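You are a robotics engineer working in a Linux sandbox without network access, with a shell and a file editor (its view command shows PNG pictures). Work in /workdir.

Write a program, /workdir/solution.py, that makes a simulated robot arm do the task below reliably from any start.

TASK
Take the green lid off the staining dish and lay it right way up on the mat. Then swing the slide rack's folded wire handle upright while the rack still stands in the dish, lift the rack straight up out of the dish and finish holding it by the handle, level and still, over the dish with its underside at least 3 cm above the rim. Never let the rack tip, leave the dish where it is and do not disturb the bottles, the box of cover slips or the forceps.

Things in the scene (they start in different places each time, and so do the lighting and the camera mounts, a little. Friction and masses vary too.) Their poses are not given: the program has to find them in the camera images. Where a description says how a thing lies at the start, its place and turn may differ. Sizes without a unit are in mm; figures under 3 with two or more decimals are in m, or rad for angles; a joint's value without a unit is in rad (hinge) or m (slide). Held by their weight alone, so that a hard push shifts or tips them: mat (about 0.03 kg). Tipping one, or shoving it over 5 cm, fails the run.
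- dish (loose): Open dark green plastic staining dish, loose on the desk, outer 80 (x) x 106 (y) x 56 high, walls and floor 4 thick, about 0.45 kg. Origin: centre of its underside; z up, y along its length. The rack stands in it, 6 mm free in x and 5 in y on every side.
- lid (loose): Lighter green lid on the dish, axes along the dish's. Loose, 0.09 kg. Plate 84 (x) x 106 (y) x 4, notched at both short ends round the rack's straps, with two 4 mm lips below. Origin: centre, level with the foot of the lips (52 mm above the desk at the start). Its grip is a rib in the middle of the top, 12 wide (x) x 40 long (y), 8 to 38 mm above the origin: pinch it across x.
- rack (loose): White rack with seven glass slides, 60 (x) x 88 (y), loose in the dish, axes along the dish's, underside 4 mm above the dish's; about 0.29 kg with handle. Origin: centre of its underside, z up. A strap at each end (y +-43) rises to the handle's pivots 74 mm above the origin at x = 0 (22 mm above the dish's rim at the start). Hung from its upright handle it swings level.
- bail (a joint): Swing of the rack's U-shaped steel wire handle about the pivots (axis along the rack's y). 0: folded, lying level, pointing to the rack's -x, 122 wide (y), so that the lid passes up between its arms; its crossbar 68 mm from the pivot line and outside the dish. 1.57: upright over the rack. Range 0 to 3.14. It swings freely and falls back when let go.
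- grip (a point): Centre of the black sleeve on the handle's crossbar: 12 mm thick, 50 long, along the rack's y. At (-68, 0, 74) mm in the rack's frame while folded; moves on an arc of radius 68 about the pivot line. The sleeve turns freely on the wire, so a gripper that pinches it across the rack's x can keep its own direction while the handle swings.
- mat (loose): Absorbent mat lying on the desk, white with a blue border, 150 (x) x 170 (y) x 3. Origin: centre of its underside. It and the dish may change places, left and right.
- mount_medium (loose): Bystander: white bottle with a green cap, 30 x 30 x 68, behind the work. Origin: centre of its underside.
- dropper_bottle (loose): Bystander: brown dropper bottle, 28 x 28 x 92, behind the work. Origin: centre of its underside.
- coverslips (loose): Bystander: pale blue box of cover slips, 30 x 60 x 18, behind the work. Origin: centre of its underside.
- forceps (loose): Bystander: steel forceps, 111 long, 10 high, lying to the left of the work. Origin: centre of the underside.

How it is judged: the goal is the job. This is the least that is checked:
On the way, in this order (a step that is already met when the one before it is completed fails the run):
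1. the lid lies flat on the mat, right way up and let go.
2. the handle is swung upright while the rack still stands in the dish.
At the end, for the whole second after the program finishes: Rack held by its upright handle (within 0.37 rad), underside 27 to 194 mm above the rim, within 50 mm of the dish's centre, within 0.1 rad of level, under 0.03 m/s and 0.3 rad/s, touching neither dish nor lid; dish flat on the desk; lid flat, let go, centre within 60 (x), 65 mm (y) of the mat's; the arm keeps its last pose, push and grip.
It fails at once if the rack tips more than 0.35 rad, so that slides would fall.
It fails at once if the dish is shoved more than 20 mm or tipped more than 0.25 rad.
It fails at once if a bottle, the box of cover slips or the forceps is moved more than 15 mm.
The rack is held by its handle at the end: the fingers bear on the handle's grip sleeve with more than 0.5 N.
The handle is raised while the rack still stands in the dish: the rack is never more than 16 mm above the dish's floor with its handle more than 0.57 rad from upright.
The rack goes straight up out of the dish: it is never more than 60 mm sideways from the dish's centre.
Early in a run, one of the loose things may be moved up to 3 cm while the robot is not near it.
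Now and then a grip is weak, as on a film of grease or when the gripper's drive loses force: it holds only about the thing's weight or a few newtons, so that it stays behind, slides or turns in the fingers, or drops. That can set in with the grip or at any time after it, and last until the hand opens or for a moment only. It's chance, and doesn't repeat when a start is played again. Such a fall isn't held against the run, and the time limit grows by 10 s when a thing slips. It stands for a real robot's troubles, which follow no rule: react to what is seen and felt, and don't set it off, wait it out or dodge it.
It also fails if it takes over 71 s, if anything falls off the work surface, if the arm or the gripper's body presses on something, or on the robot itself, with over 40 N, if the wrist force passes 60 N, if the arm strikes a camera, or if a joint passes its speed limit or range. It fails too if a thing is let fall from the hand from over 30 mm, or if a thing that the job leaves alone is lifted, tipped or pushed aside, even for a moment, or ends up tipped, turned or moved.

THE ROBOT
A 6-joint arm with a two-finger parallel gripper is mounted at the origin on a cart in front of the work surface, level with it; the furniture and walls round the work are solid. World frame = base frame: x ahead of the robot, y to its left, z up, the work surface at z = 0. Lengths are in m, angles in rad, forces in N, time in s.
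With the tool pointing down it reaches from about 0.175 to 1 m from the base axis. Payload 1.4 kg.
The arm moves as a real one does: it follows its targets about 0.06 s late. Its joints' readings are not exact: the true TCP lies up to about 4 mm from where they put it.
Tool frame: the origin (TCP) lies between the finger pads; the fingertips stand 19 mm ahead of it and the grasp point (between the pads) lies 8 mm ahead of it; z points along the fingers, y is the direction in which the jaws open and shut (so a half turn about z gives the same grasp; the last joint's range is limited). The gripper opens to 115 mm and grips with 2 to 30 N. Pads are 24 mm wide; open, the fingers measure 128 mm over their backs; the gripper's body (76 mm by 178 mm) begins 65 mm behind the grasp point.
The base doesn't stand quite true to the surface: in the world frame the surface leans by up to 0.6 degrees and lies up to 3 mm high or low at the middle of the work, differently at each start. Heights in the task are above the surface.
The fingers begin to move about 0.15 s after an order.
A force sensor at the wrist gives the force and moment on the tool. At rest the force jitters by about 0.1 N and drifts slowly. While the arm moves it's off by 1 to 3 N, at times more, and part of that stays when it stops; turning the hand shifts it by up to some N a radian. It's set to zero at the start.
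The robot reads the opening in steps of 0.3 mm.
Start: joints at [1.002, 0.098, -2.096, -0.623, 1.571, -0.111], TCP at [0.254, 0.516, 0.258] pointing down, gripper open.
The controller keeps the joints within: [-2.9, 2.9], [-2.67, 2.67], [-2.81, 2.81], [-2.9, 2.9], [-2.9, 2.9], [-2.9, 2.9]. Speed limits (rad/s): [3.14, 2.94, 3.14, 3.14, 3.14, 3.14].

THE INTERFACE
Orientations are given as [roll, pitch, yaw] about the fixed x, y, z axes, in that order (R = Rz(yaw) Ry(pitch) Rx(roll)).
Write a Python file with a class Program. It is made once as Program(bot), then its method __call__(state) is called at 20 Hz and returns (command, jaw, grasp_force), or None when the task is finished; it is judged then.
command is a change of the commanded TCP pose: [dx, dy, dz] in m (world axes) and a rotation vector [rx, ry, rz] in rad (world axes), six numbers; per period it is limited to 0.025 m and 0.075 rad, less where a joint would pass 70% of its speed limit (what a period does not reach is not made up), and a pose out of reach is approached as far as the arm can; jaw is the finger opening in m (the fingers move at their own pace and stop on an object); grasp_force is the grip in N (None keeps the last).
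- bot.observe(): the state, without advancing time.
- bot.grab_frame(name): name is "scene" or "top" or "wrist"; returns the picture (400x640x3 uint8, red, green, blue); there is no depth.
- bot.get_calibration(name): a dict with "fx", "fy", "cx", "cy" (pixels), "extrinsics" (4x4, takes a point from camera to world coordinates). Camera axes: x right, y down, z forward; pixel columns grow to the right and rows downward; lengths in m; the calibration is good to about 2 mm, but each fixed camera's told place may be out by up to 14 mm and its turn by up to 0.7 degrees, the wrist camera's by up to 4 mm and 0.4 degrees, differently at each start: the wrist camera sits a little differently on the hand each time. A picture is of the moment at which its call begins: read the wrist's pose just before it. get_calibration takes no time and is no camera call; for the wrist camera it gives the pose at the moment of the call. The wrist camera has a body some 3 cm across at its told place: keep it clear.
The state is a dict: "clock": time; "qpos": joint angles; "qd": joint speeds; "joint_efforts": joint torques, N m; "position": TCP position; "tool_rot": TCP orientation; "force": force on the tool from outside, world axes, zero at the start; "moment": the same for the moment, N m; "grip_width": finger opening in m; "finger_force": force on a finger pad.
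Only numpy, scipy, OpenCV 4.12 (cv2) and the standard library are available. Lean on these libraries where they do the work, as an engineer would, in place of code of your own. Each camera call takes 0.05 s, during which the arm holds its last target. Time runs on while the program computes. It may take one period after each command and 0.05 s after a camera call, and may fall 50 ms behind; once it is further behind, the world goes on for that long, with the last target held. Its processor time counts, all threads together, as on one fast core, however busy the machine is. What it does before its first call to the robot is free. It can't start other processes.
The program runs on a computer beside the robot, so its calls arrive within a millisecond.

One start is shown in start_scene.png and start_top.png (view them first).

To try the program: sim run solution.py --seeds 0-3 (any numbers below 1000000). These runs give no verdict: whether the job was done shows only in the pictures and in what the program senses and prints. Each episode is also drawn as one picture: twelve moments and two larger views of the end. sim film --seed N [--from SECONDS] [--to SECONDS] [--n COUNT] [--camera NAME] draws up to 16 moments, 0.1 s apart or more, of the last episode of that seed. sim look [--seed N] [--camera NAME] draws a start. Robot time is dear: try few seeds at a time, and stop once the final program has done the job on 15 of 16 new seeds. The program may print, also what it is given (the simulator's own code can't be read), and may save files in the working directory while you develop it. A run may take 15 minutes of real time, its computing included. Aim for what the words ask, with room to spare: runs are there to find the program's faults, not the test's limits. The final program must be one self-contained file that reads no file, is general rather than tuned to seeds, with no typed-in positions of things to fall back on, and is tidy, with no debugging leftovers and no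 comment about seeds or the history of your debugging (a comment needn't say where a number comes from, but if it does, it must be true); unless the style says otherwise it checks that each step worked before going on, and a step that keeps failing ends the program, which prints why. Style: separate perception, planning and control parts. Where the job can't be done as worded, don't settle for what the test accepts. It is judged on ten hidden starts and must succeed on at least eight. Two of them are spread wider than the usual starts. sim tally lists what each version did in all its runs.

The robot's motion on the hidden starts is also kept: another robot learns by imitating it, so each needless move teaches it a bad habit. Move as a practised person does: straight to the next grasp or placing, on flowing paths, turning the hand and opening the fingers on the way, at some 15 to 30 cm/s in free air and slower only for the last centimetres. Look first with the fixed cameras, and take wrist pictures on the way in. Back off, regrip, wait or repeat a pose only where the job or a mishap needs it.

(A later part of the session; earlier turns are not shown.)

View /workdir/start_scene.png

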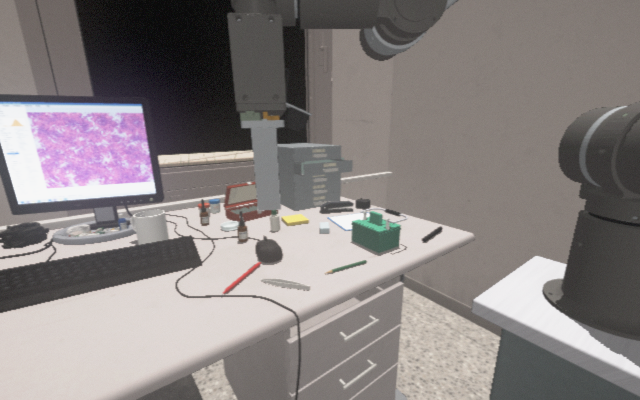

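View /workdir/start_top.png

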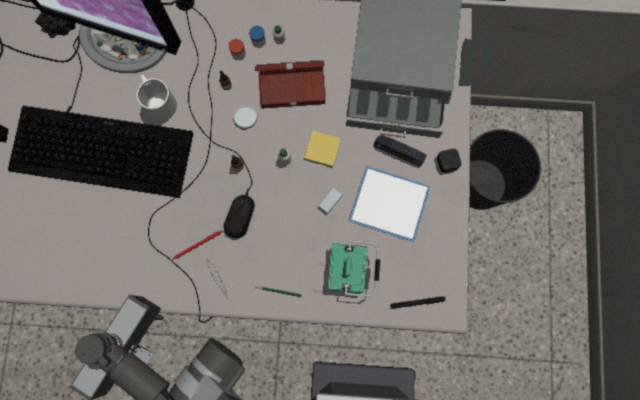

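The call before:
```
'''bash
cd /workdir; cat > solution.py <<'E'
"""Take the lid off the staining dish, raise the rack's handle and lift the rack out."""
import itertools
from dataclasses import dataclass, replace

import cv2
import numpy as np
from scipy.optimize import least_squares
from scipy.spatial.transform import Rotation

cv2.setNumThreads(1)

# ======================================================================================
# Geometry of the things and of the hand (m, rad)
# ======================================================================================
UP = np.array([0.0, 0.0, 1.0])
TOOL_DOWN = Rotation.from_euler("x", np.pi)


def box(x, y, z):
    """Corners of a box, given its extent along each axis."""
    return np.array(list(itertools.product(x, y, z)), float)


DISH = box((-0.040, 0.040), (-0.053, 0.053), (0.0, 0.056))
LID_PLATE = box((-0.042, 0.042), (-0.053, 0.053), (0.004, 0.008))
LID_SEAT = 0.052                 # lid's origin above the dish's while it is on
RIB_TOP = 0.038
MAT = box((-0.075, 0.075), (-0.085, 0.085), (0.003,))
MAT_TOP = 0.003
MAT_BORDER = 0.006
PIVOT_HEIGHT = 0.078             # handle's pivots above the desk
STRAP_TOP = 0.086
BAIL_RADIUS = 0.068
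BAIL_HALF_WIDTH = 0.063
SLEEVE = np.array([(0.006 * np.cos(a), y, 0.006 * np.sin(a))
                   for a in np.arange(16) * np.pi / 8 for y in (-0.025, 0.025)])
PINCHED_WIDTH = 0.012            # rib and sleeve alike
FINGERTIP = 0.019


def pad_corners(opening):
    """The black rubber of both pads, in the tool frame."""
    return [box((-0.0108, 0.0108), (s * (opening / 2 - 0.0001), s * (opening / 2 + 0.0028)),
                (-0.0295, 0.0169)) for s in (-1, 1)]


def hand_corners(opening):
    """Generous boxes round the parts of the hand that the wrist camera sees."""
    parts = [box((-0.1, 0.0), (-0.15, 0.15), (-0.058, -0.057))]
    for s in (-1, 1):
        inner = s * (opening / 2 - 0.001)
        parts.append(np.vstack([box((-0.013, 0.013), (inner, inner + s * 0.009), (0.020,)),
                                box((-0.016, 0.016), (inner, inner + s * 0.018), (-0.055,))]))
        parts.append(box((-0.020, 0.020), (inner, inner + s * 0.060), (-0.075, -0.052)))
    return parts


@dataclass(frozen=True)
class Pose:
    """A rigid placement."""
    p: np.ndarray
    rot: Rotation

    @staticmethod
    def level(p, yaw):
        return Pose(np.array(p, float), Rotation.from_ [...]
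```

View /workdir/m.png

```text
seed 0: ran (12.65 s)
  peaks (forces smoothed over 0.04 s; joint_speed as a share of its limit): {'wrist_N': 6.7, 'joint_speed': 0.25}
  printed:
    log 0
seed 0 drawn, picture: /workdir/pics/film_5_0.png
1 run
0.00 [254.1 515.7 257.5] [ 0.1 -0.1 -0. ] v0 F [0. 0. 0.] M [-0.  -0.1  0. ] w115.2 f0.0 reach_lid/until
0.15 [254.1 515.7 257.5] [ 0.9 -1.  -0.2] v0 F [ 0.   0.1 -0. ] M [-0.2 -0.   0.3] w115.2 f0.0 reach_lid/until
0.20 [254.1 515.7 257.5] [ 2.7 -3.  -0.8] v0 F [-0.4  0.2 -0.2] M [-0.2  1.2 -0.5] w115.2 f0.0 reach_lid/until
0.25 [254.8 515.4 257.7] [ 5.5 -6.4 -1.8] v1 F [-0.3  0.4  0. ] M [1.6 3.5 0.1] w115.2 f0.0 reach_lid/until
0.30 [256.6 514.1 257.7] [  8.7 -10.5  -3.1] v4 F [-0.7  0.6  0.4] M [3.3 3.  0.5] w111.7 f0.0 reach_lid/until
0.35 [259.7 510.9 257. ] [ 12.2 -14.5  -4.1] v9 F [-0.6  1.6  0.7] M [ 3.7  4.9 -0.1] w105.1 f0.0 reach_lid/until
0.40 [264.5 505.6 255.7] [ 15.5 -18.   -4.9] v14 F [-1.1  0.8  0.6] M [4.2 4.4 0.1] w97.9 f0.0 reach_lid/until
0.45 [270.8 498.3 253.7] [ 18.4 -20.8  -5.3] v20 F [-0.4  0.8  0.5] M [ 3.4  3.9 -0.4] w90.2 f0.0 reach_lid/until
0.50 [278.7 489.3 251.5] [ 20.4 -22.6  -5.6] v24 F [-0.6  0.6  0.3] M [ 3.2  2.4 -0.3] w82.2 f0.0 reach_lid/until
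0.55 [287.7 479.2 249.1] [ 21.4 -23.3  -5.7] v28 F [-0.5  0.7 -0.8] M [ 3.   1.8 -0.1] w74.3 f0.0 reach_lid/until
0.60 [297.6 468.2 246.5] [ 21.5 -23.2  -5.7] v30 F [-0.8  0.1 -0. ] M [-0.1  0.9  0.2] w66.3 f0.0 reach_lid/until
0.65 [307.7 456.9 243.9] [ 21.4 -22.8  -5.7] v31 F [-0.4  0.9  0.1] M [ 1.2  0.4 -0.2] w58.3 f0.0 reach_lid/until
0.70 [317.8 445.8 241.3] [ 21.3 -22.5  -5.7] v31 F [-0.7  0.   0. ] M [-0.9  0.   0. ] w50.3 f0.0 reach_lid/until
0.75 [327.9 434.7 238.8] [ 21.2 -22.4  -5.7] v30 F [-1.2 -0.5  0.4] M [ 0.7  0.2 -0.1] w45.1 f0.0 reach_lid/until
0.80 [338.  423.8 236.3] [ 21.1 -22.4  -5.8] v30 F [-0.5  0.3 -0.5] M [ 0.6  0.4 -0.3] w43.0 f0.0 reach_lid/until
0.85 [348.1 412.9 233.8] [ 21.  -22.3  -5.8] v30 F [ 0.1 -0.6 -0.1] M [ 0.8 -0.1 -0.6] w42.3 f0.0 reach_lid/until
0.90 [358.1 402.  231.7] [ 21.  -22.3  -6.3] v30 F [-0.5 -0.3 -0.3] M [0.9 0.3 0.4] w42.0 f0.0 reach_lid/until
0.95 [368.1 391.2 229.6] [ 20.9 -22.4  -6.7] v30 F [-0.5 -0.4 -0.5] M [ 0.4  0.8 -0.2] w42.0 f0.0 reach_lid/until
1.00 [378.2 380.3 227.3] [ 20.9 -22.4  -7. ] v30 F [ 0.   0.3 -0.5] M [0.4 0.7 0.2] w42.0 f0.0 reach_lid/until
1.05 [388.2 369.4 224.8] [ 20.9 -22.4  -7.1] v30 F [-0.2  0.3  0.2] M [-0.2  0.5 -0.2] w42.0 f0.0 reach_lid/until
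1.10 [398.2 358.5 222.3] [ 20.9 -22.4  -7.1] v30 F [-0.1  0.1 -0.2] M [ 0.6 -0.2 -0.4] w42.0 f0.0 reach_lid/until
1.15 [408.2 347.6 219.7] [ 20.9 -22.4  -7.1] v30 F [ 0.3  0.2 -0.1] M [-0.6 -0.3  0.1] w42.0 f0.0 reach_lid/until
1.20 [418.1 336.7 217.1] [ 20.9 -22.4  -7. ] v30 F [ 0.5  0.8 -0.3] M [-0.  -0.1 -0.4] w42.0 f0.0 reach_lid/until
1.25 [428.  325.7 214.3] [ 21.1 -22.2  -6.8] v30 F [-0.3  0.2  0. ] M [ 0.1  0.9 -0.1] w42.0 f0.0 reach_lid/until
1.30 [437.6 314.7 211.3] [ 21.5 -22.1  -6.4] v30 F [-1.  -0.  -0.3] M [-0.3  0.9 -0.5] w42.0 f0.0 reach_lid/until
1.35 [447.4 303.7 208.5] [ 21.7 -22.   -6.2] v30 F [-0.5  0.7 -1.1] M [-0.1  0.8 -0.2] w42.0 f0.0 reach_lid/until
1.40 [457.3 292.8 205.9] [ 21.8 -21.9  -6.1] v30 F [-0.2  1.1 -0.4] M [ 1.2  0.9 -0.8] w42.0 f0.0 reach_lid/until
1.45 [467.3 281.9 203.4] [ 21.7 -22.   -6.1] v30 F [-0.2 -0.6 -0.1] M [ 0.2  0.3 -0.4] w42.0 f0.0 reach_lid/until
1.50 [477.4 271.1 200.8] [ 21.7 -22.   -6.2] v30 F [ 0.1  0.8 -0.1] M [-0.1  1.1  0.5] w42.0 f0.0 reach_lid/until
1.55 [487.4 260.2 198.3] [ 21.7 -22.   -6.2] v30 F [-0.2  0.6  0.1] M [0.1 0.2 0.4] w42.0 f0.0 reach_lid/until
1.60 [497.4 249.3 195.8] [ 21.7 -22.   -6.2] v30 F [-0.1  0.8  0.2] M [-0.3  0.3 -0.1] w42.0 f0.0 reach_lid/until
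1.65 [507.4 238.5 193.2] [ 21.7 -22.   -6.2] v30 F [0.1 0.6 0.6] M [ 1.2 -0.2 -0.1] w42.0 f0.0 reach_lid/until
1.70 [517.3 227.6 190.6] [ 21.7 -22.1  -6.2] v30 F [-0.2  0.2 -0.1] M [-0.7 -0.   0.6] w42.0 f0.0 reach_lid/until
1.75 [527.3 216.7 188. ] [ 21.7 -22.   -6.2] v30 F [-0.2  0.7 -0.3] M [0.1 0.1 0.2] w42.0 f0.0 reach_lid/until
1.85 [541.6 201.7 183.7] [ 17.1 -17.7  -4.4] v21 F [-0.3  0.9 -0.3] M [ 6.   3.  -0.4] w42.0 f0.0 reach_lid/until
1.90 [547.2 195.2 182.2] [ 20.3 -21.1  -5.4] v17 F [-0.8  1.   0. ] M [7.5 7.  0.6] w42.0 f0.0 reach_lid/until
1.95 [555.6 185.7 180.5] [ 19.2 -20.3  -6.6] v26 F [ 0.4  0.3 -0.3] M [ 2.3  2.9 -0.2] w42.0 f0.0 reach_lid/until
2.00 [565.  175.6 178.5] [ 15.5 -17.2  -8.2] v28 F [ 0.2 -0.3  0.2] M [-1.5 -1.5 -0.3] w42.0 f0.0 reach_lid/until
2.05 [573.7 166.4 175.9] [ 11.  -13.1 -10.2] v26 F [ 1.3 -0.3  0.3] M [-4.2 -3.7  0.1] w42.0 f0.0 reach_lid/until
2.10 [580.6 158.9 172.6] [  6.7  -9.1 -12.5] v22 F [ 0.4 -0.5  0.7] M [-3.7 -4.2  0.1] w42.0 f0.0 reach_lid/until
2.15 [585.5 153.1 168.2] [  3.4  -5.4 -14.8] v17 F [ 0.2 -0.1  0.1] M [-3.4 -3.7  0.3] w42.0 f0.0 reach_lid/until
2.20 [588.3 149.4 162.6] [  1.2  -2.5 -16.6] v15 F [-0.2 -0.6  0.5] M [-4.  -2.5 -0.1] w42.0 f0.0 reach_lid/until
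2.25 [589.7 147.4 155.7] [ -0.1  -0.6 -17.7] v15 F [ 0.4 -0.3  0.7] M [-2.7 -1.7 -0.1] w42.0 f0.0 reach_lid/until
2.30 [590.2 146.6 148.2] [ -0.6   0.1 -18.1] v15 F [0.  0.4 0.5] M [-1.4 -0.9 -0.1] w42.0 f0.0 pinch/until
2.40 [588.2 146.3 134. ] [  1.2   0.6 -11.5] v14 F [-0.6  0.  -1.1] M [-0.2  4.5 -0.4] w42.0 f0.0 pinch/until
2.45 [588.7 146.4 130.1] [  0.2   0.6 -14.9] v8 F [-0.3  0.4  0.3] M [-0.3  1.3 -0.3] w42.0 f0.0 pinch/until
2.50 [589.9 146.7 125.2] [ -1.3   0.5 -16.8] v10 F [-0.   0.   0.5] M [-0.3 -2.1  0.4] w42.0 f0.0 pinch/until
2.55 [589.8 146.9 118.3] [ -1.5   0.4 -15.8] v14 F [0.  0.1 0.2] M [ 0.6 -2.  -0.5] w42.0 f0.0 pinch/until
2.60 [589.  147.  110.6] [ -0.7   0.3 -12.9] v16 F [-0.2 -0.3 -0.3] M [ 0.3 -0.2  0.5] w42.0 f0.0 pinch/until
2.65 [588.  147.  103.3] [ 0.2  0.3 -9.1] v15 F [ 0.   0.1 -0.3] M [ 0.   0.4 -0.3] w42.0 f0.0 pinch/until
2.70 [587.4 147.1  97.3] [ 0.9  0.2 -5.1] v12 F [-0.2  0.4 -0.9] M [ 0.3  0.4 -0.4] w42.0 f0.0 pinch/finish/until
2.75 [587.1 147.   92.9] [ 1.1  0.3 -1.6] v9 F [ 0.   0.4 -1. ] M [-0.4  1.   1.4] w42.0 f0.0 pinch/finish/until
2.80 [587.1 147.   90.3] [1.2 0.3 0.9] v5 F [ 0.1  0.1 -0.8] M [-0.9  0.4  0.5] w42.0 f0.0 pinch/finish/until
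2.85 [587.1 147.1  89.4] [1.1 0.2 1.7] v2 F [-0.2 -0.1 -0.4] M [-0.8  1.  -0.4] w42.0 f0.0 pinch/finish/until
2.90 [587.4 147.1  89.7] [0.9 0.2 1.4] v1 F [ 0.1 -0.   0. ] M [ 0.2 -1.1 -0.4] w38.5 f0.0 pinch/wait
2.95 [587.7 147.2  90.3] [0.6 0.1 0.8] v1 F [0.1 0.2 0.1] M [ 0.8 -1.8 -0.4] w32.3 f0.0 pinch/wait
3.00 [588.  147.3  91. ] [ 0.3 -0.   0.1] v2 F [-0.1 -0.2  0. ] M [-0.2 -0.8 -0.3] w24.6 f0.0 pinch/wait
3.05 [588.3 147.4  91.6] [ 0.  -0.1 -0.5] v1 F [0.  0.  0.1] M [ 0.8 -0.4 -0.6] w17.0 f0.0 pinch/wait
3.10 [588.5 147.4  91.9] [-0.2 -0.1 -0.6] v1 F [ 0.6  0.  -0.3] M [-2.4 -5.6  0.5] w11.8 f15.0 lay_lid/until
3.15 [588.4 147.4  91.8] [-0.2 -0.1  0.7] v0 F [ 0.1  0.1 -1.1] M [-0.1 -0.8 -1.3] w11.8 f15.0 lay_lid/until
3.20 [588.5 147.4  91.9] [-0.2 -0.1  3.4] v0 F [-0.   0.  -1.1] M [-0.2 -0.5 -0.4] w11.8 f15.0 lay_lid/until
3.25 [588.2 147.4  92.3] [ 0.1 -0.1  7.7] v1 F [ 0.2  0.  -1.1] M [ 0.1 -0.6 -0.5] w11.8 f15.0 lay_lid/until
3.30 [587.6 147.2  93.7] [ 0.6  0.1 12.7] v3 F [ 0.1 -0.  -1.7] M [ 0.5 -0.2 -0.3] w11.8 f15.0 lay_lid/until
3.35 [587.1 147.2  97.1] [ 1.2  0.1 16.6] v7 F [-0.3 -0.4 -1.7] M [0.1 0.6 0.9] w11.8 f15.0 lay_lid/until
3.40 [586.9 147.1 102.9] [ 1.4  0.2 18.3] v12 F [-0.5 -0.2 -1.4] M [-0.2  1.2  0. ] w11.8 f15.0 lay_lid/until
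3.45 [587.2 147.2 110.8] [ 1.1  0.1 17.6] v16 F [-0.4  0.1 -0.7] M [-0.4  0.3  0.1] w11.8 f15.0 lay_lid/until
3.50 [587.8 147.3 119.7] [ 0.4 -0.2 14.9] v18 F [ 0.2  0.4 -1.3] M [0.4 0.6 0.6] w11.8 f15.0 lay_lid/wait
3.55 [588.4 147.4 128.6] [-0.5 -1.6 10.6] v18 F [ 0.1 -0.3 -1.1] M [-0.1  1.  -0.2] w11.8 f15.0 lay_lid/wait
3.60 [589.  147.5 136.5] [-1.7 -4.9  5.4] v16 F [-0.4  0.3 -0.9] M [0.1 0.3 0.1] w11.8 f15.0 lay_lid/wait
3.65 [589.2 146.9 142.5] [-3.1 -9.9  0.4] v12 F [-0.3  0.8 -0.3] M [ 5.3 -0.3 -0.7] w11.8 f15.0 lay_lid/wait
3.70 [589.3 144.6 146.3] [ -4.8 -15.7  -3.2] v9 F [0.1 0.9 0.2] M [ 8.3 -1.7  0. ] w11.8 f15.0 lay_lid/until
3.80 [587.2 136.8 146.4] [ -4.9 -18.4  -3.2] v8 F [ 0.2  1.1 -0.2] M [ 9.8 -0.  -0.3] w11.8 f15.0 lay_lid/until
3.85 [585.1 130.9 144.1] [ -5.4 -24.9  -0.9] v13 F [ 0.6  1.6 -0.8] M [11.3 -1.2 -0.7] w11.8 f15.0 lay_lid/until
3.90 [582.6 121.1 142.1] [ -5.6 -28.6   1. ] v21 F [ 0.3  0.8 -1.7] M [ 8.  -3.4  1. ] w11.8 f15.0 lay_lid/until
3.95 [579.5 108.7 140.9] [ -5.4 -29.9   2.2] v26 F [ 0.1  1.1 -1.4] M [ 5.3 -0.5  0.5] w11.8 f15.0 lay_lid/until
4.00 [576.1  94.9 140.4] [ -4.8 -29.8   2.8] v28 F [-0.7  0.8 -1.2] M [ 2.5 -0.3 -0.5] w11.8 f15.0 lay_lid/until
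4.05 [572.9  80.7 140.4] [ -4.4 -29.4   2.7] v29 F [-0.   0.1 -0.7] M [ 1.2  0.1 -0.8] w11.8 f15.0 lay_lid/until
4.10 [569.9  66.6 140.7] [ -4.3 -29.    2.4] v29 F [ 0.1 -0.3 -0.8] M [ 0.9  0.4 -0. ] w11.8 f15.0 lay_lid/until
4.15 [567.2  52.7 141.1] [ -4.4 -28.8   2.1] v28 F [ 0.1 -0.4 -1. ] M [0.3 0.2 0.3] w11.8 f15.0 lay_lid/until
4.20 [564.5  38.9 141.3] [ -4.6 -28.7   1.6] v28 F [ 0.5 -0.4 -0.2] M [ 0.4 -0.6 -0.2] w11.8 f15.0 lay_lid/until
4.25 [561.7  25.1 141.4] [ -4.6 -28.5   0.3] v28 F [ 0.  -0.4 -0.3] M [-0.2 -1.2 -0. ] w11.8 f15.0 lay_lid/until
4.30 [559.   11.4 141.4] [ -4.5 -27.4  -2.6] v28 F [ 0.1 -0.1 -0.3] M [-0.2  0.4  0.3] w11.8 f15.0 lay_lid/until
4.35 [556.5  -2.1 140.9] [ -4.2 -24.6  -7.1] v28 F [-0.  -0.5 -1. ] M [-1.6  0.7 -0.1] w11.8 f15.0 lay_lid/until
4.40 [554.3 -14.9 139.3] [ -3.7 -20.1 -12.6] v26 F [-0.8 -0.1 -0.3] M [-5.   1.7 -0.1] w11.8 f15.0 lay_lid/until
4.45 [552.5 -26.3 136.2] [ -3.1 -14.7 -18.3] v24 F [ 0.1 -0.2 -0.5] M [-6.6  0.7 -0.6] w11.8 f15.0 lay_lid/until
4.50 [551.2 -35.4 130.7] [ -2.5  -8.9 -22.6] v22 F [-0.2 -0.7 -0.2] M [-8.8  1.6  0.6] w11.8 f15.0 lay_lid/until
4.55 [550.  -41.9 122.6] [ -1.6  -3.9 -24.5] v21 F [ 0.4 -0.1 -0.5] M [-7.8  1.7 -0.6] w11.8 f15.0 lay_lid/until
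4.60 [549.  -45.8 112.5] [ -0.7  -0.3 -24.3] v22 F [ 0.2 -0.4 -0.4] M [-5.5  1.3 -1.2] w11.8 f15.0 lay_lid/until
4.65 [548.1 -47.5 101.2] [  0.2   1.4 -23.1] v23 F [ 0.2 -0.5 -1. ] M [-5.4  1.   0. ] w11.8 f15.0 lay_lid/until
4.70 [547.5 -47.7  89.9] [  0.8   1.6 -21.4] v23 F [-0.3 -0.5 -0.7] M [1.2 0.9 0.4] w11.8 f15.0 lay_lid/until
4.75 [547.2 -47.6  79. ] [  1.1   1.5 -19.1] v22 F [-0.2 -0.5 -0.4] M [ 0.3 -1.6  0.3] w11.8 f15.0 lay_lid/until
4.80 [546.7 -47.4  68.6] [  1.7   1.3 -15.3] v21 F [-0.3 -0.2 -1.4] M [ 0.  -2.2 -0.8] w11.8 f15.0 lay_lid/until
4.85 [545.9 -47.2  58.9] [  2.4   1.1 -10.3] v19 F [-0.  -0.4 -1.6] M [ 0.  -0.1 -1.4] w11.8 f15.0 lay_lid/until
4.90 [545.3 -47.1  50.8] [ 3.   1.  -5.2] v16 F [ 0.1 -0.2 -1.3] M [0.4 0.4 0.3] w11.8 f15.0 lay_lid/until
4.95 [544.9 -47.   44.9] [ 3.4  0.9 -1.1] v12 F [-0.   0.2 -1.7] M [0.2 0.3 0.4] w11.8 f15.0 lay_lid/until
5.00 [545.1 -46.9  41.7] [3.2 0.8 2.1] v6 F [-3.5  0.7  9. ] M [-1.7 28.3 -1.8] w12.1 f15.1 lay_lid/wait
5.05 [546.9 -47.1  41.7] [1.4 1.  2.1] v4 F [-1.1 -0.2  3.5] M [-10.2   6.9  -1.9] w11.8 f15.0 lay_lid/wait
5.10 [547.5 -46.9  42.1] [0.9 0.8 1.7] v1 F [-0.1  0.1 -1.1] M [-0.7 -1.1  1.3] w11.8 f15.0 lay_lid/wait
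5.15 [547.7 -46.7  42.9] [0.6 0.6 0.9] v2 F [-0.6 -0.1 -1.2] M [-0.1  2.1  0.3] w11.8 f15.0 lay_lid/wait
5.20 [548.2 -46.6  44. ] [ 0.1  0.5 -0.2] v2 F [-0.2 -0.2 -0.1] M [ 0.2 -0.7 -0.3] w15.3 f0.0 lay_lid/wait
5.25 [548.6 -46.5  44.8] [-0.3  0.4 -0.7] v2 F [-0.  -0.3  0.2] M [-1.3 -1.6  0.5] w21.9 f0.0 reach_sleeve/until
5.30 [548.7 -46.4  45.1] [-0.4  0.3  1. ] v1 F [ 0.   0.1 -0.1] M [-0.2  1.1 -0. ] w29.1 f0.0 reach_sleeve/until
5.35 [548.8 -46.3  45.4] [-0.5  0.2  5.4] v1 F [ 0.   0.2 -0.1] M [ 0.2 -0.3  0.3] w36.4 f0.0 reach_sleeve/until
5.40 [548.5 -46.2  46.2] [-0.2  0.1 12.4] v2 F [-0.2  0.3 -1.1] M [ 1.3 -0.2  0.8] w40.3 f0.0 reach_sleeve/until
5.45 [547.9 -46.1  48.9] [ 0.5 -0.  20.2] v5 F [-0.2  0.  -1. ] M [ 0.4 -0.9 -0.2] w41.3 f0.0 reach_sleeve/until
5.50 [547.2 -45.9  54.7] [ 1.1  0.1 26.6] v12 F [-0.6 -0.3 -1.3] M [-0.5 -0.5 -0.9] w41.6 f0.0 reach_sleeve/until
5.55 [546.8 -45.8  64. ] [ 1.4  1.7 29.8] v19 F [-0.2  0.4 -0.3] M [ 0.5  0.5 -0.4] w42.0 f0.0 reach_sleeve/until
5.60 [546.9 -45.6  76.4] [ 0.8  5.5 29.9] v25 F [-0.3 -0.  -0.3] M [-1.4  0.6  0.7] w42.0 f0.0 reach_sleeve/until
5.65 [547.4 -44.4  90.5] [-0.4 11.3 27.9] v28 F [-0.5 -0.6  0.3] M [-5.1 -0.3  0. ] w42.0 f0.0 reach_sleeve/until
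5.70 [547.9 -41.1 105. ] [-2.  17.8 23.8] v30 F [ 0.2 -1.1  0.6] M [-6.5 -1.3 -0. ] w42.0 f0.0 reach_sleeve/until
5.75 [548.  -35.  118.8] [-3.3 24.  17.6] v30 F [ 0.3 -1.5  0.8] M [-6.1 -1.2  0.3] w42.0 f0.0 reach_sleeve/until
5.80 [547.7 -25.9 131.1] [-4.4 28.6  9.9] v31 F [ 0.5 -1.   1. ] M [-6.8  0.3  0.3] w42.0 f0.0 reach_sleeve/until
5.85 [547.2 -14.1 140.9] [-5.3 30.7  2. ] v31 F [ 0.2 -0.9  0.9] M [-4.6  0.3  0.7] w42.0 f0.0 reach_sleeve/until
5.90 [546.3  -0.4 147.4] [-5.9 30.9 -4.2] v30 F [ 0.  -1.2  1.9] M [-1.9  0.7 -0. ] w42.0 f0.0 reach_sleeve/until
5.95 [544.9  14.  150.2] [-5.9 30.4 -7.1] v30 F [0.9 0.  1.5] M [ 0.8 -1.2  0.1] w42.0 f0.0 reach_sleeve/until
6.00 [543.1  28.4 150.1] [-5.5 29.9 -7. ] v29 F [0.8 0.6 1.1] M [ 0.5 -0.2 -0.2] w42.0 f0.0 reach_sleeve/until
6.05 [540.9  42.7 148.6] [-4.8 29.6 -5.5] v29 F [0.  0.1 0.2] M [0.5 0.3 0.6] w42.0 f0.0 reach_sleeve/until
6.10 [538.7  56.8 147.2] [-4.1 29.4 -4.1] v29 F [0.2 0.5 0.2] M [0.4 0.6 0.3] w42.0 f0.0 reach_sleeve/until
6.15 [536.8  70.8 146.2] [-3.6 29.3 -3.1] v28 F [-0.3  0.2  0.4] M [ 0.6 -1.6  0.1] w42.0 f0.0 reach_sleeve/until
6.20 [534.8  84.7 145.6] [-3.1 29.3 -2.4] v28 F [-0.3 -0.1  0.2] M [-0.1  0.   0.6] w42.0 f0.0 reach_sleeve/until
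6.25 [533.1  98.7 145.3] [-2.8 29.3 -2.2] v28 F [-0.7 -0.3  0.1] M [ 1.   0.6 -0.3] w42.0 f0.0 reach_sleeve/until
6.30 [531.7 112.6 145.3] [-2.7 28.8 -2.2] v28 F [-0.8 -0.8  0. ] M [ 0.2 -0.   0.6] w42.0 f0.0 reach_sleeve/until
6.35 [530.3 126.5 145.5] [-2.6 26.6 -2.3] v28 F [-0.4 -0.1  0.5] M [0.6 0.3 0.1] w42.0 f0.0 reach_sleeve/until
6.40 [529.  140.  145.6] [-2.2 22.2 -2.4] v27 F [-0.4  0.5 -0.5] M [2.4 1.2 0.5] w42.0 f0.0 reach_sleeve/until
6.45 [527.9 152.2 145.7] [-1.7 16.2 -2.6] v24 F [-0.2  1.1 -0.2] M [ 5.6  0.4 -0.2] w42.0 f0.0 reach_sleeve/wait
6.50 [527.  162.  145.7] [-1.1  9.7 -3.3] v20 F [-0.9  0.8 -0.3] M [ 6.6  1.  -0.2] w42.0 f0.0 reach_sleeve/wait
6.55 [526.4 169.  145.5] [-0.7  3.9 -4.8] v14 F [-0.8  0.6  0. ] M [ 7.7  0.5 -0.3] w42.0 f0.0 reach_sleeve/wait
6.60 [526.  172.9 144.8] [-0.3  0.2 -6.9] v8 F [-0.3  0.7  0.2] M [5.6 1.5 0.2] w42.0 f0.0 pinch/until
6.70 [525.8 174.  141.8] [-0.1 -0.9 -8. ] v3 F [0.2 0.2 0.3] M [ 1.7  0.7 -0.6] w42.0 f0.0 pinch/until
6.75 [526.3 173.7 140.1] [ -0.5  -0.7 -11.8] v4 F [-0.1  0.1  0.6] M [ 0.6  1.4 -0.2] w42.0 f0.0 pinch/until
6.80 [526.9 173.4 137.1] [ -1.1  -0.5 -15. ] v6 F [-0.2 -0.   0.6] M [ 0.5  0.6 -0.2] w42.0 f0.0 pinch/until
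6.85 [527.2 173.2 131.9] [ -1.2  -0.3 -16.8] v10 F [0.5 0.  1.1] M [ 0.4 -0.2  0.6] w42.0 f0.0 pinch/until
6.90 [527.  172.9 125. ] [ -1.   -0.  -16.9] v14 F [-0.4  0.   1.3] M [ 0.4  0.8 -0.3] w42.0 f0.0 pinch/until
6.95 [526.6 172.7 117.2] [ -0.6   0.2 -15.6] v16 F [-0.3  0.1  0.5] M [ 0.1  0.6 -0.3] w42.0 f0.0 pinch/until
7.00 [526.1 172.5 109.3] [ -0.2   0.4 -13.3] v16 F [-0.1  0.2  0.1] M [ 0.4  0.2 -0.1] w42.0 f0.0 pinch/until
7.05 [525.7 172.4 101.7] [  0.3   0.5 -10.2] v15 F [-0.1 -0.2  0.2] M [ 0.2  0.9 -0. ] w42.0 f0.0 pinch/until
7.10 [525.3 172.3  94.9] [ 0.6  0.6 -6.7] v13 F [0.  0.3 0. ] M [ 0.3  0.3 -0.8] w42.0 f0.0 pinch/until
7.15 [525.  172.2  89.5] [ 1.   0.7 -3.3] v11 F [0.1 0.4 0.1] M [-0.5  0.6  0. ] w42.0 f0.0 pinch/finish/until
7.20 [524.9 172.2  85.9] [ 1.   0.7 -0.5] v7 F [-0.1  0.2 -0.5] M [ 1.  -0.8 -0.5] w42.0 f0.0 pinch/finish/until
7.25 [524.9 172.2  83.8] [1.  0.7 1.3] v4 F [-0.1  0.2 -0.8] M [-0.5 -1.9 -0.4] w42.0 f0.0 pinch/finish/until
7.30 [525.1 172.3  83.3] [0.8 0.6 1.8] v1 F [ 0.   0.1 -0.4] M [ 0.2 -0.7  0.7] w42.0 f0.0 pinch/finish/until
7.35 [525.4 172.3  83.8] [0.5 0.6 1.4] v1 F [0.2 0.1 0.1] M [-0.6 -1.4 -0.2] w38.5 f0.0 pinch/wait
7.40 [525.7 172.4  84.4] [0.2 0.5 0.7] v1 F [-0.   0.1  0.2] M [-0.1 -0.7  0.7] w32.3 f0.0 pinch/wait
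7.45 [525.9 172.4  85.1] [0.  0.5 0. ] v1 F [0.  0.2 0. ] M [-0.5  0.1 -0.7] w24.6 f0.0 pinch/wait
7.50 [526.1 172.4  85.6] [-0.2  0.4 -0.5] v1 F [0.1 0.  0.1] M [-0.  -0.8  0.4] w17.0 f0.0 pinch/wait
7.55 [526.2 172.5  85.8] [-0.2  0.4 -0.6] v0 F [ 1.1 -0.3 -0.1] M [ -7.2 -15.2  -2. ] w11.1 f25.0 lift_rack/finish/until
7.60 [526.2 172.4  85.8] [-0.2  0.4 -0.1] v0 F [-0.1 -0.1 -0.5] M [-2.6  2.9 -1.9] w11.1 f25.0 lift_rack/finish/until
7.65 [526.1 172.5  85.8] [-0.2  0.4  1.2] v0 F [ 0.2 -0.3 -0.5] M [-6.7 -2.9 -2.5] w11.1 f25.0 lift_rack/finish/until
7.70 [526.1 172.5  86. ] [-0.1  0.3  3.4] v0 F [ 0.4 -0.1 -0.7] M [-4.6 -6.  -1.8] w11.1 f25.0 lift_rack/finish/until
7.75 [525.8 172.5  86.5] [0.5 0.2 6.2] v1 F [ 0.3  0.2 -0.8] M [ 1.  -8.   0.4] w11.1 f25.0 lift_rack/finish/until
7.80 [525.5 172.4  88. ] [1.4 0.  9.2] v3 F [ 0.5  0.4 -1. ] M [ 3.  -7.9  0.8] w11.1 f25.0 lift_rack/finish/until
7.85 [525.5 172.4  90.8] [ 2.5 -0.4 11.8] v6 F [ 0.4  0.  -1. ] M [ 0.5 -5.4  0.7] w11.1 f25.0 lift_rack/finish/until
7.90 [525.8 172.5  95.2] [ 3.8 -1.2 13.5] v9 F [-0.1  0.3 -0.9] M [-2.8 -0.8 -1.8] w11.1 f25.0 lift_rack/finish/until
7.95 [526.7 172.4 100.8] [ 5.3 -2.1 14.1] v11 F [-0.6  0.  -0.9] M [-2.2  2.9 -1.5] w11.1 f25.0 lift_rack/finish/until
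8.00 [528.4 172.  107.5] [ 6.5 -3.  13.4] v14 F [-0.8 -0.2 -1. ] M [-2.1  2.5 -2.3] w11.1 f25.0 lift_rack/finish/until
8.05 [530.8 171.3 114.6] [ 7.4 -3.7 12. ] v15 F [-0.4  0.3 -1.3] M [-3.   0.9 -1.8] w11.1 f25.0 lift_rack/finish/until
8.10 [534.  170.2 121.5] [ 8.1 -4.3 10.3] v15 F [-0.1  0.  -0.6] M [-3.7 -1.4 -1.8] w11.1 f25.0 lift_rack/finish/until
8.15 [537.7 168.9 128. ] [ 8.8 -4.8  8.6] v15 F [-0.6 -0.4 -1. ] M [-3.2 -1.2 -0.9] w11.1 f25.0 lift_rack/finish/until
8.20 [541.7 167.3 133.8] [ 9.5 -5.3  7.1] v14 F [-0.5  0.3 -0.8] M [-2.4 -2.3  0.3] w11.1 f25.0 lift_rack/finish/until
8.25 [546.1 165.4 138.9] [10.2 -5.6  5.9] v14 F [ 0.1 -0.3 -1.1] M [-2.6 -1.5  0.4] w11.1 f25.0 lift_rack/finish/until
8.30 [550.7 163.4 143.2] [11.  -5.9  4.7] v13 F [ 0.2 -0.1 -1.1] M [-1.1 -0.3 -0. ] w11.1 f25.0 lift_rack/finish/until
8.35 [555.8 161.1 146.9] [11.5 -6.   3.6] v13 F [-0.5 -0.5 -1. ] M [-0.2 -0.8 -0.6] w11.1 f25.0 lift_rack/finish/until
8.40 [561.2 158.7 150.1] [11.5 -5.9  2.3] v13 F [ 0.1 -0.  -2. ] M [-0.2 -4.9  1.3] w11.1 f25.0 lift_rack/finish/until
8.45 [566.9 156.1 152.7] [10.6 -5.4  0.9] v14 F [-0.4 -0.  -2.4] M [-0.9 -4.  -0. ] w11.1 f25.0 lift_rack/finish/until
8.50 [572.7 153.5 154.4] [ 8.9 -4.6 -0.2] v13 F [ 0.1  0.1 -2.5] M [-1.1 -2.8  1.1] w11.1 f25.0 lift_rack/finish/until
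8.55 [577.9 151.2 155.3] [ 6.8 -3.6 -0.8] v12 F [ 0.3 -0.2 -2.6] M [-0.5 -1.9  0.2] w11.1 f25.0 lift_rack/finish/until
8.60 [582.2 149.2 155.3] [ 4.5 -2.5 -0.7] v9 F [ 0.4 -0.3 -2.8] M [-0.4 -2.  -0. ] w11.1 f25.0 lift_rack/finish/until
8.65 [585.3 147.7 154.9] [ 2.6 -1.5 -0.2] v7 F [ 0.1 -0.6 -2.3] M [0.7 0.2 0.6] w11.1 f25.0 lift_rack/finish/until
8.70 [587.2 146.7 154.2] [ 1.1 -0.6  0.4] v5 F [ 0.  -0.2 -2.1] M [ 0.9  0.9 -0.2] w11.1 f25.0 lift_rack/finish/until
8.75 [588.  146.1 153.7] [ 0.4 -0.1  1. ] v2 F [ 0.3  0.1 -2.7] M [ 0.6 -2.3 -0.9] w11.1 f25.0 lift_rack/finish/until
8.80 [588.4 145.9 153.6] [0.  0.1 1.1] v1 F [ 0.1  0.3 -0.5] M [ 5.2 -1.6 -0.7] w11.1 f25.0 lift_rack/finish/until
8.85 [588.4 145.9 153.6] [0.  0.1 1.4] v0 F [ 0.1  0.4 -1.2] M [ 5.  -1.7  0.4] w11.1 f25.0 lift_rack/finish/until
8.90 [588.3 145.9 153.6] [0.1 0.1 2.2] v0 F [-0.   0.1 -2.6] M [ 1.  -2.5  0.1] w11.1 f25.0 lift_rack/finish/until
8.95 [588.  145.9 153.8] [0.4 0.1 3.6] v1 F [-0.4  0.  -3. ] M [-1.6  0.   0.5] w11.1 f25.0 lift_rack/finish/until
9.00 [587.8 145.8 154.3] [0.6 0.2 5.5] v1 F [-0.1 -0.1 -2.8] M [-1.2 -0.  -0.8] w11.1 f25.0 lift_rack/finish/until
9.05 [587.5 145.8 155.5] [0.9 0.2 7.6] v2 F [-0.3 -0.1 -3.1] M [ 1.7 -1.9  1.1] w11.1 f25.0 lift_rack/finish/until
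9.10 [587.1 145.7 157.4] [1.3 0.3 9.9] v4 F [-0.4 -0.  -3.4] M [-1.3  0.1 -0.3] w11.1 f25.0 lift_rack/finish/until
9.15 [586.9 145.7 160.5] [ 1.5  0.3 11.9] v6 F [ 0.   0.1 -3.2] M [-1.3  1.  -0.1] w11.1 f25.0 lift_rack/finish/until
9.20 [587.1 145.7 164.9] [ 1.3  0.3 13.5] v9 F [-0.  -0.3 -3.5] M [ 0.5 -0.5 -0.1] w11.1 f25.0 lift_rack/finish/until
9.25 [587.4 145.8 170.5] [ 1.   0.2 14.5] v11 F [-0.   0.  -3.1] M [-0.7 -0.  -0.2] w11.1 f25.0 lift_rack/finish/until
9.30 [587.8 145.8 177. ] [ 0.6  0.2 15.2] v13 F [-0.1 -0.1 -3.4] M [ 0.1 -1.1  0.3] w11.1 f25.0 lift_rack/finish/until
9.35 [588.1 145.9 184.3] [ 0.3  0.2 15.4] v14 F [ 0.3  0.1 -3.1] M [ 0.  -2.  -0.6] w11.1 f25.0 lift_rack/finish/until
9.40 [588.3 145.9 191.9] [ 0.1  0.1 15.3] v15 F [-0.6 -0.  -2.3] M [-0.2 -0.1 -0.4] w11.1 f25.0 lift_rack/finish/until
9.45 [588.4 145.9 199.7] [-0.   0.1 14.9] v16 F [ 0.1  0.2 -2.4] M [-0.3 -0.4 -0.3] w11.1 f25.0 lift_rack/finish/until
9.50 [588.5 145.9 207.6] [-0.1  0.1 14.5] v16 F [-0.4  0.2 -2.7] M [0.2 0.4 0.4] w11.1 f25.0 lift_rack/finish/until
9.55 [588.5 145.9 215.4] [-0.1  0.1 14.2] v15 F [ 0.1  0.1 -3. ] M [-0.4 -1.1 -0.1] w11.1 f25.0 lift_rack/finish/until
9.60 [588.5 145.9 223.1] [-0.1  0.1 13.6] v15 F [ 0.7 -0.4 -2. ] M [-0.1  0.3  0.9] w11.1 f25.0 lift_rack/finish/until
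9.65 [588.5 145.9 230.6] [-0.1  0.1 12.7] v15 F [ 0.4 -0.4 -2.6] M [-0.8  0.5  0.4] w11.1 f25.0 lift_rack/finish/until
9.70 [588.5 145.9 238. ] [-0.1  0.1 11.3] v15 F [ 0.1  0.2 -2.8] M [-0.1 -0.6 -1.1] w11.1 f25.0 lift_rack/finish/until
9.75 [588.6 145.9 244.9] [-0.2  0.1  9.4] v14 F [-0.1 -0.2 -2.5] M [0.4 0.1 0. ] w11.1 f25.0 lift_rack/finish/until
9.80 [588.7 146.  251.2] [-0.3  0.   7.2] v13 F [-0.1  0.2 -2.2] M [ 0.4 -0.   0.8] w11.1 f25.0 lift_rack/finish/until
9.85 [588.8 146.  256.6] [-0.4  0.1  5.1] v11 F [-0.1  0.1 -2. ] M [-0.5 -0.2 -0.4] w11.1 f25.0 lift_rack/finish/until
9.90 [588.9 146.  260.8] [-0.5  0.   3.2] v8 F [-0.4  0.3 -2.4] M [ 0.3  0.5 -0.2] w11.1 f25.0 lift_rack/finish/until
9.95 [588.9 146.  263.7] [-0.5  0.   1.7] v6 F [-0.2  0.2 -2.4] M [-1.1  0.4  0.1] w11.1 f25.0 lift_rack/finish/until
10.00 [588.8 146.  265.6] [-0.4  0.   0.7] v4 F [-0.1  0.2 -2.6] M [-0.1 -0.2 -0. ] w11.1 f25.0 lift_rack/finish/until
10.05 [588.7 145.9 266.5] [-0.3  0.1  0.1] v2 F [-0.2  0.3 -2.7] M [-0.4  0.1  0.8] w11.1 f25.0 lift_rack/finish/until
10.10 [588.5 145.9 266.6] [-0.1  0.1 -0. ] v1 F [-0.1  0.2 -2.6] M [0.6 0.2 0. ] w11.1 f25.0 lift_rack/finish/until
10.15 [588.3 145.9 266.5] [0.1 0.1 0.1] v0 F [-0.1  0.3 -3. ] M [-0.2  0.8 -0.1] w11.1 f25.0 lift_rack/wait
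10.20 [588.3 145.9 266.5] [0.1 0.1 0.1] v0 F [-0.1  0.2 -2.8] M [0.5 0.3 0. ] w11.1 f25.0 lift_rack/wait
10.30 [588.3 146.  266.5] [0.1 0.1 0.1] v0 F [ 0.   0.1 -2.7] M [ 0.2 -0.6  0.4] w11.1 f25.0 lift_rack/wait
10.40 [588.3 146.  266.5] [ 0.1 -0.   0.1] v0 F [-0.   0.2 -2.7] M [ 1.1 -1.1 -0.5] w11.1 f25.0 lift_rack/wait
10.50 [588.2 146.1 266.5] [ 0.2 -0.1  0.2] v0 F [ 0.   0.2 -2.7] M [ 0.5 -0.  -0.5] w11.1 f25.0 lift_rack/wait
10.60 [588.3 146.1 266.5] [ 0.1 -0.1  0.1] v0 F [ 0.1  0.2 -2.7] M [ 0.   0.1 -0.1] w11.1 f25.0 lift_rack/wait
10.70 [588.3 146.1 266.6] [ 0.1 -0.1  0.1] v0 F [ 0.1  0.2 -2.7] M [ 0.7 -0.5  0.3] w11.1 f25.0 lift_rack/wait
10.80 [588.4 146.1 266.6] [ 0.  -0.1 -0. ] v0 F [-0.1  0.2 -2.8] M [ 1.4 -0.4 -0.5] w11.1 f25.0 lift_rack/wait
10.90 [588.4 146.1 266.7] [ 0.  -0.1 -0. ] v0 F [-0.   0.2 -2.7] M [ 0.5 -0.2 -0.3] w11.1 f25.0 lift_rack/wait
11.00 [588.4 146.1 266.7] [ 0.  -0.1 -0.1] v0 F [ 0.   0.2 -2.8] M [0.7 0.3 0.7] w11.1 f25.0 lift_rack/wait
11.10 [588.4 146.1 266.7] [ 0.  -0.1 -0. ] v0 F [-0.   0.1 -2.7] M [ 0.1 -0.1  0.8] w11.1 f25.0 lift_rack/wait
11.20 [588.4 146.1 266.7] [-0.  -0.1 -0.1] v0 F [-0.   0.2 -2.7] M [ 0.7  0.  -0.4] w11.1 f25.0 lift_rack/wait
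11.30 [588.4 146.1 266.7] [ 0.  -0.1 -0.1] v0 F [-0.   0.2 -2.7] M [ 0.3 -0.4 -0.2] w11.1 f25.0 
0 t=0.00 greenness [595.3 144.3   0. ] yaw 156.7 sup 0.92 seen 1.00
1 t=0.05 darkness [255.5 514.4 258. ] yaw 63.9 sup 0.99 seen 1.00
2 t=1.75 greenness [589.6 146.7   1. ] yaw 156.9 sup 0.95 seen 0.72
2 t=1.75 blueness [545.3 -45.4   1. ] yaw 6.5 sup 0.81 seen 0.23
3 t=2.30 greenness [588.3 147.3   3.1] yaw 157.3 sup 0.88 seen 0.72
3 t=2.30 darkness [525.7 173.   81.1] yaw -22.6 sup 0.80 seen 1.00
4 t=3.70 blueness [544.6  23.1   1. ] yaw 7.4 sup 0.00 seen 0.07
5 t=6.60 greenness [589.1 147.3   3.1] yaw -23.0 sup 0.91 seen 0.85
5 t=6.60 darkness [525.9 172.9  81.1] yaw -23.3 sup 0.83 seen 1.00
```

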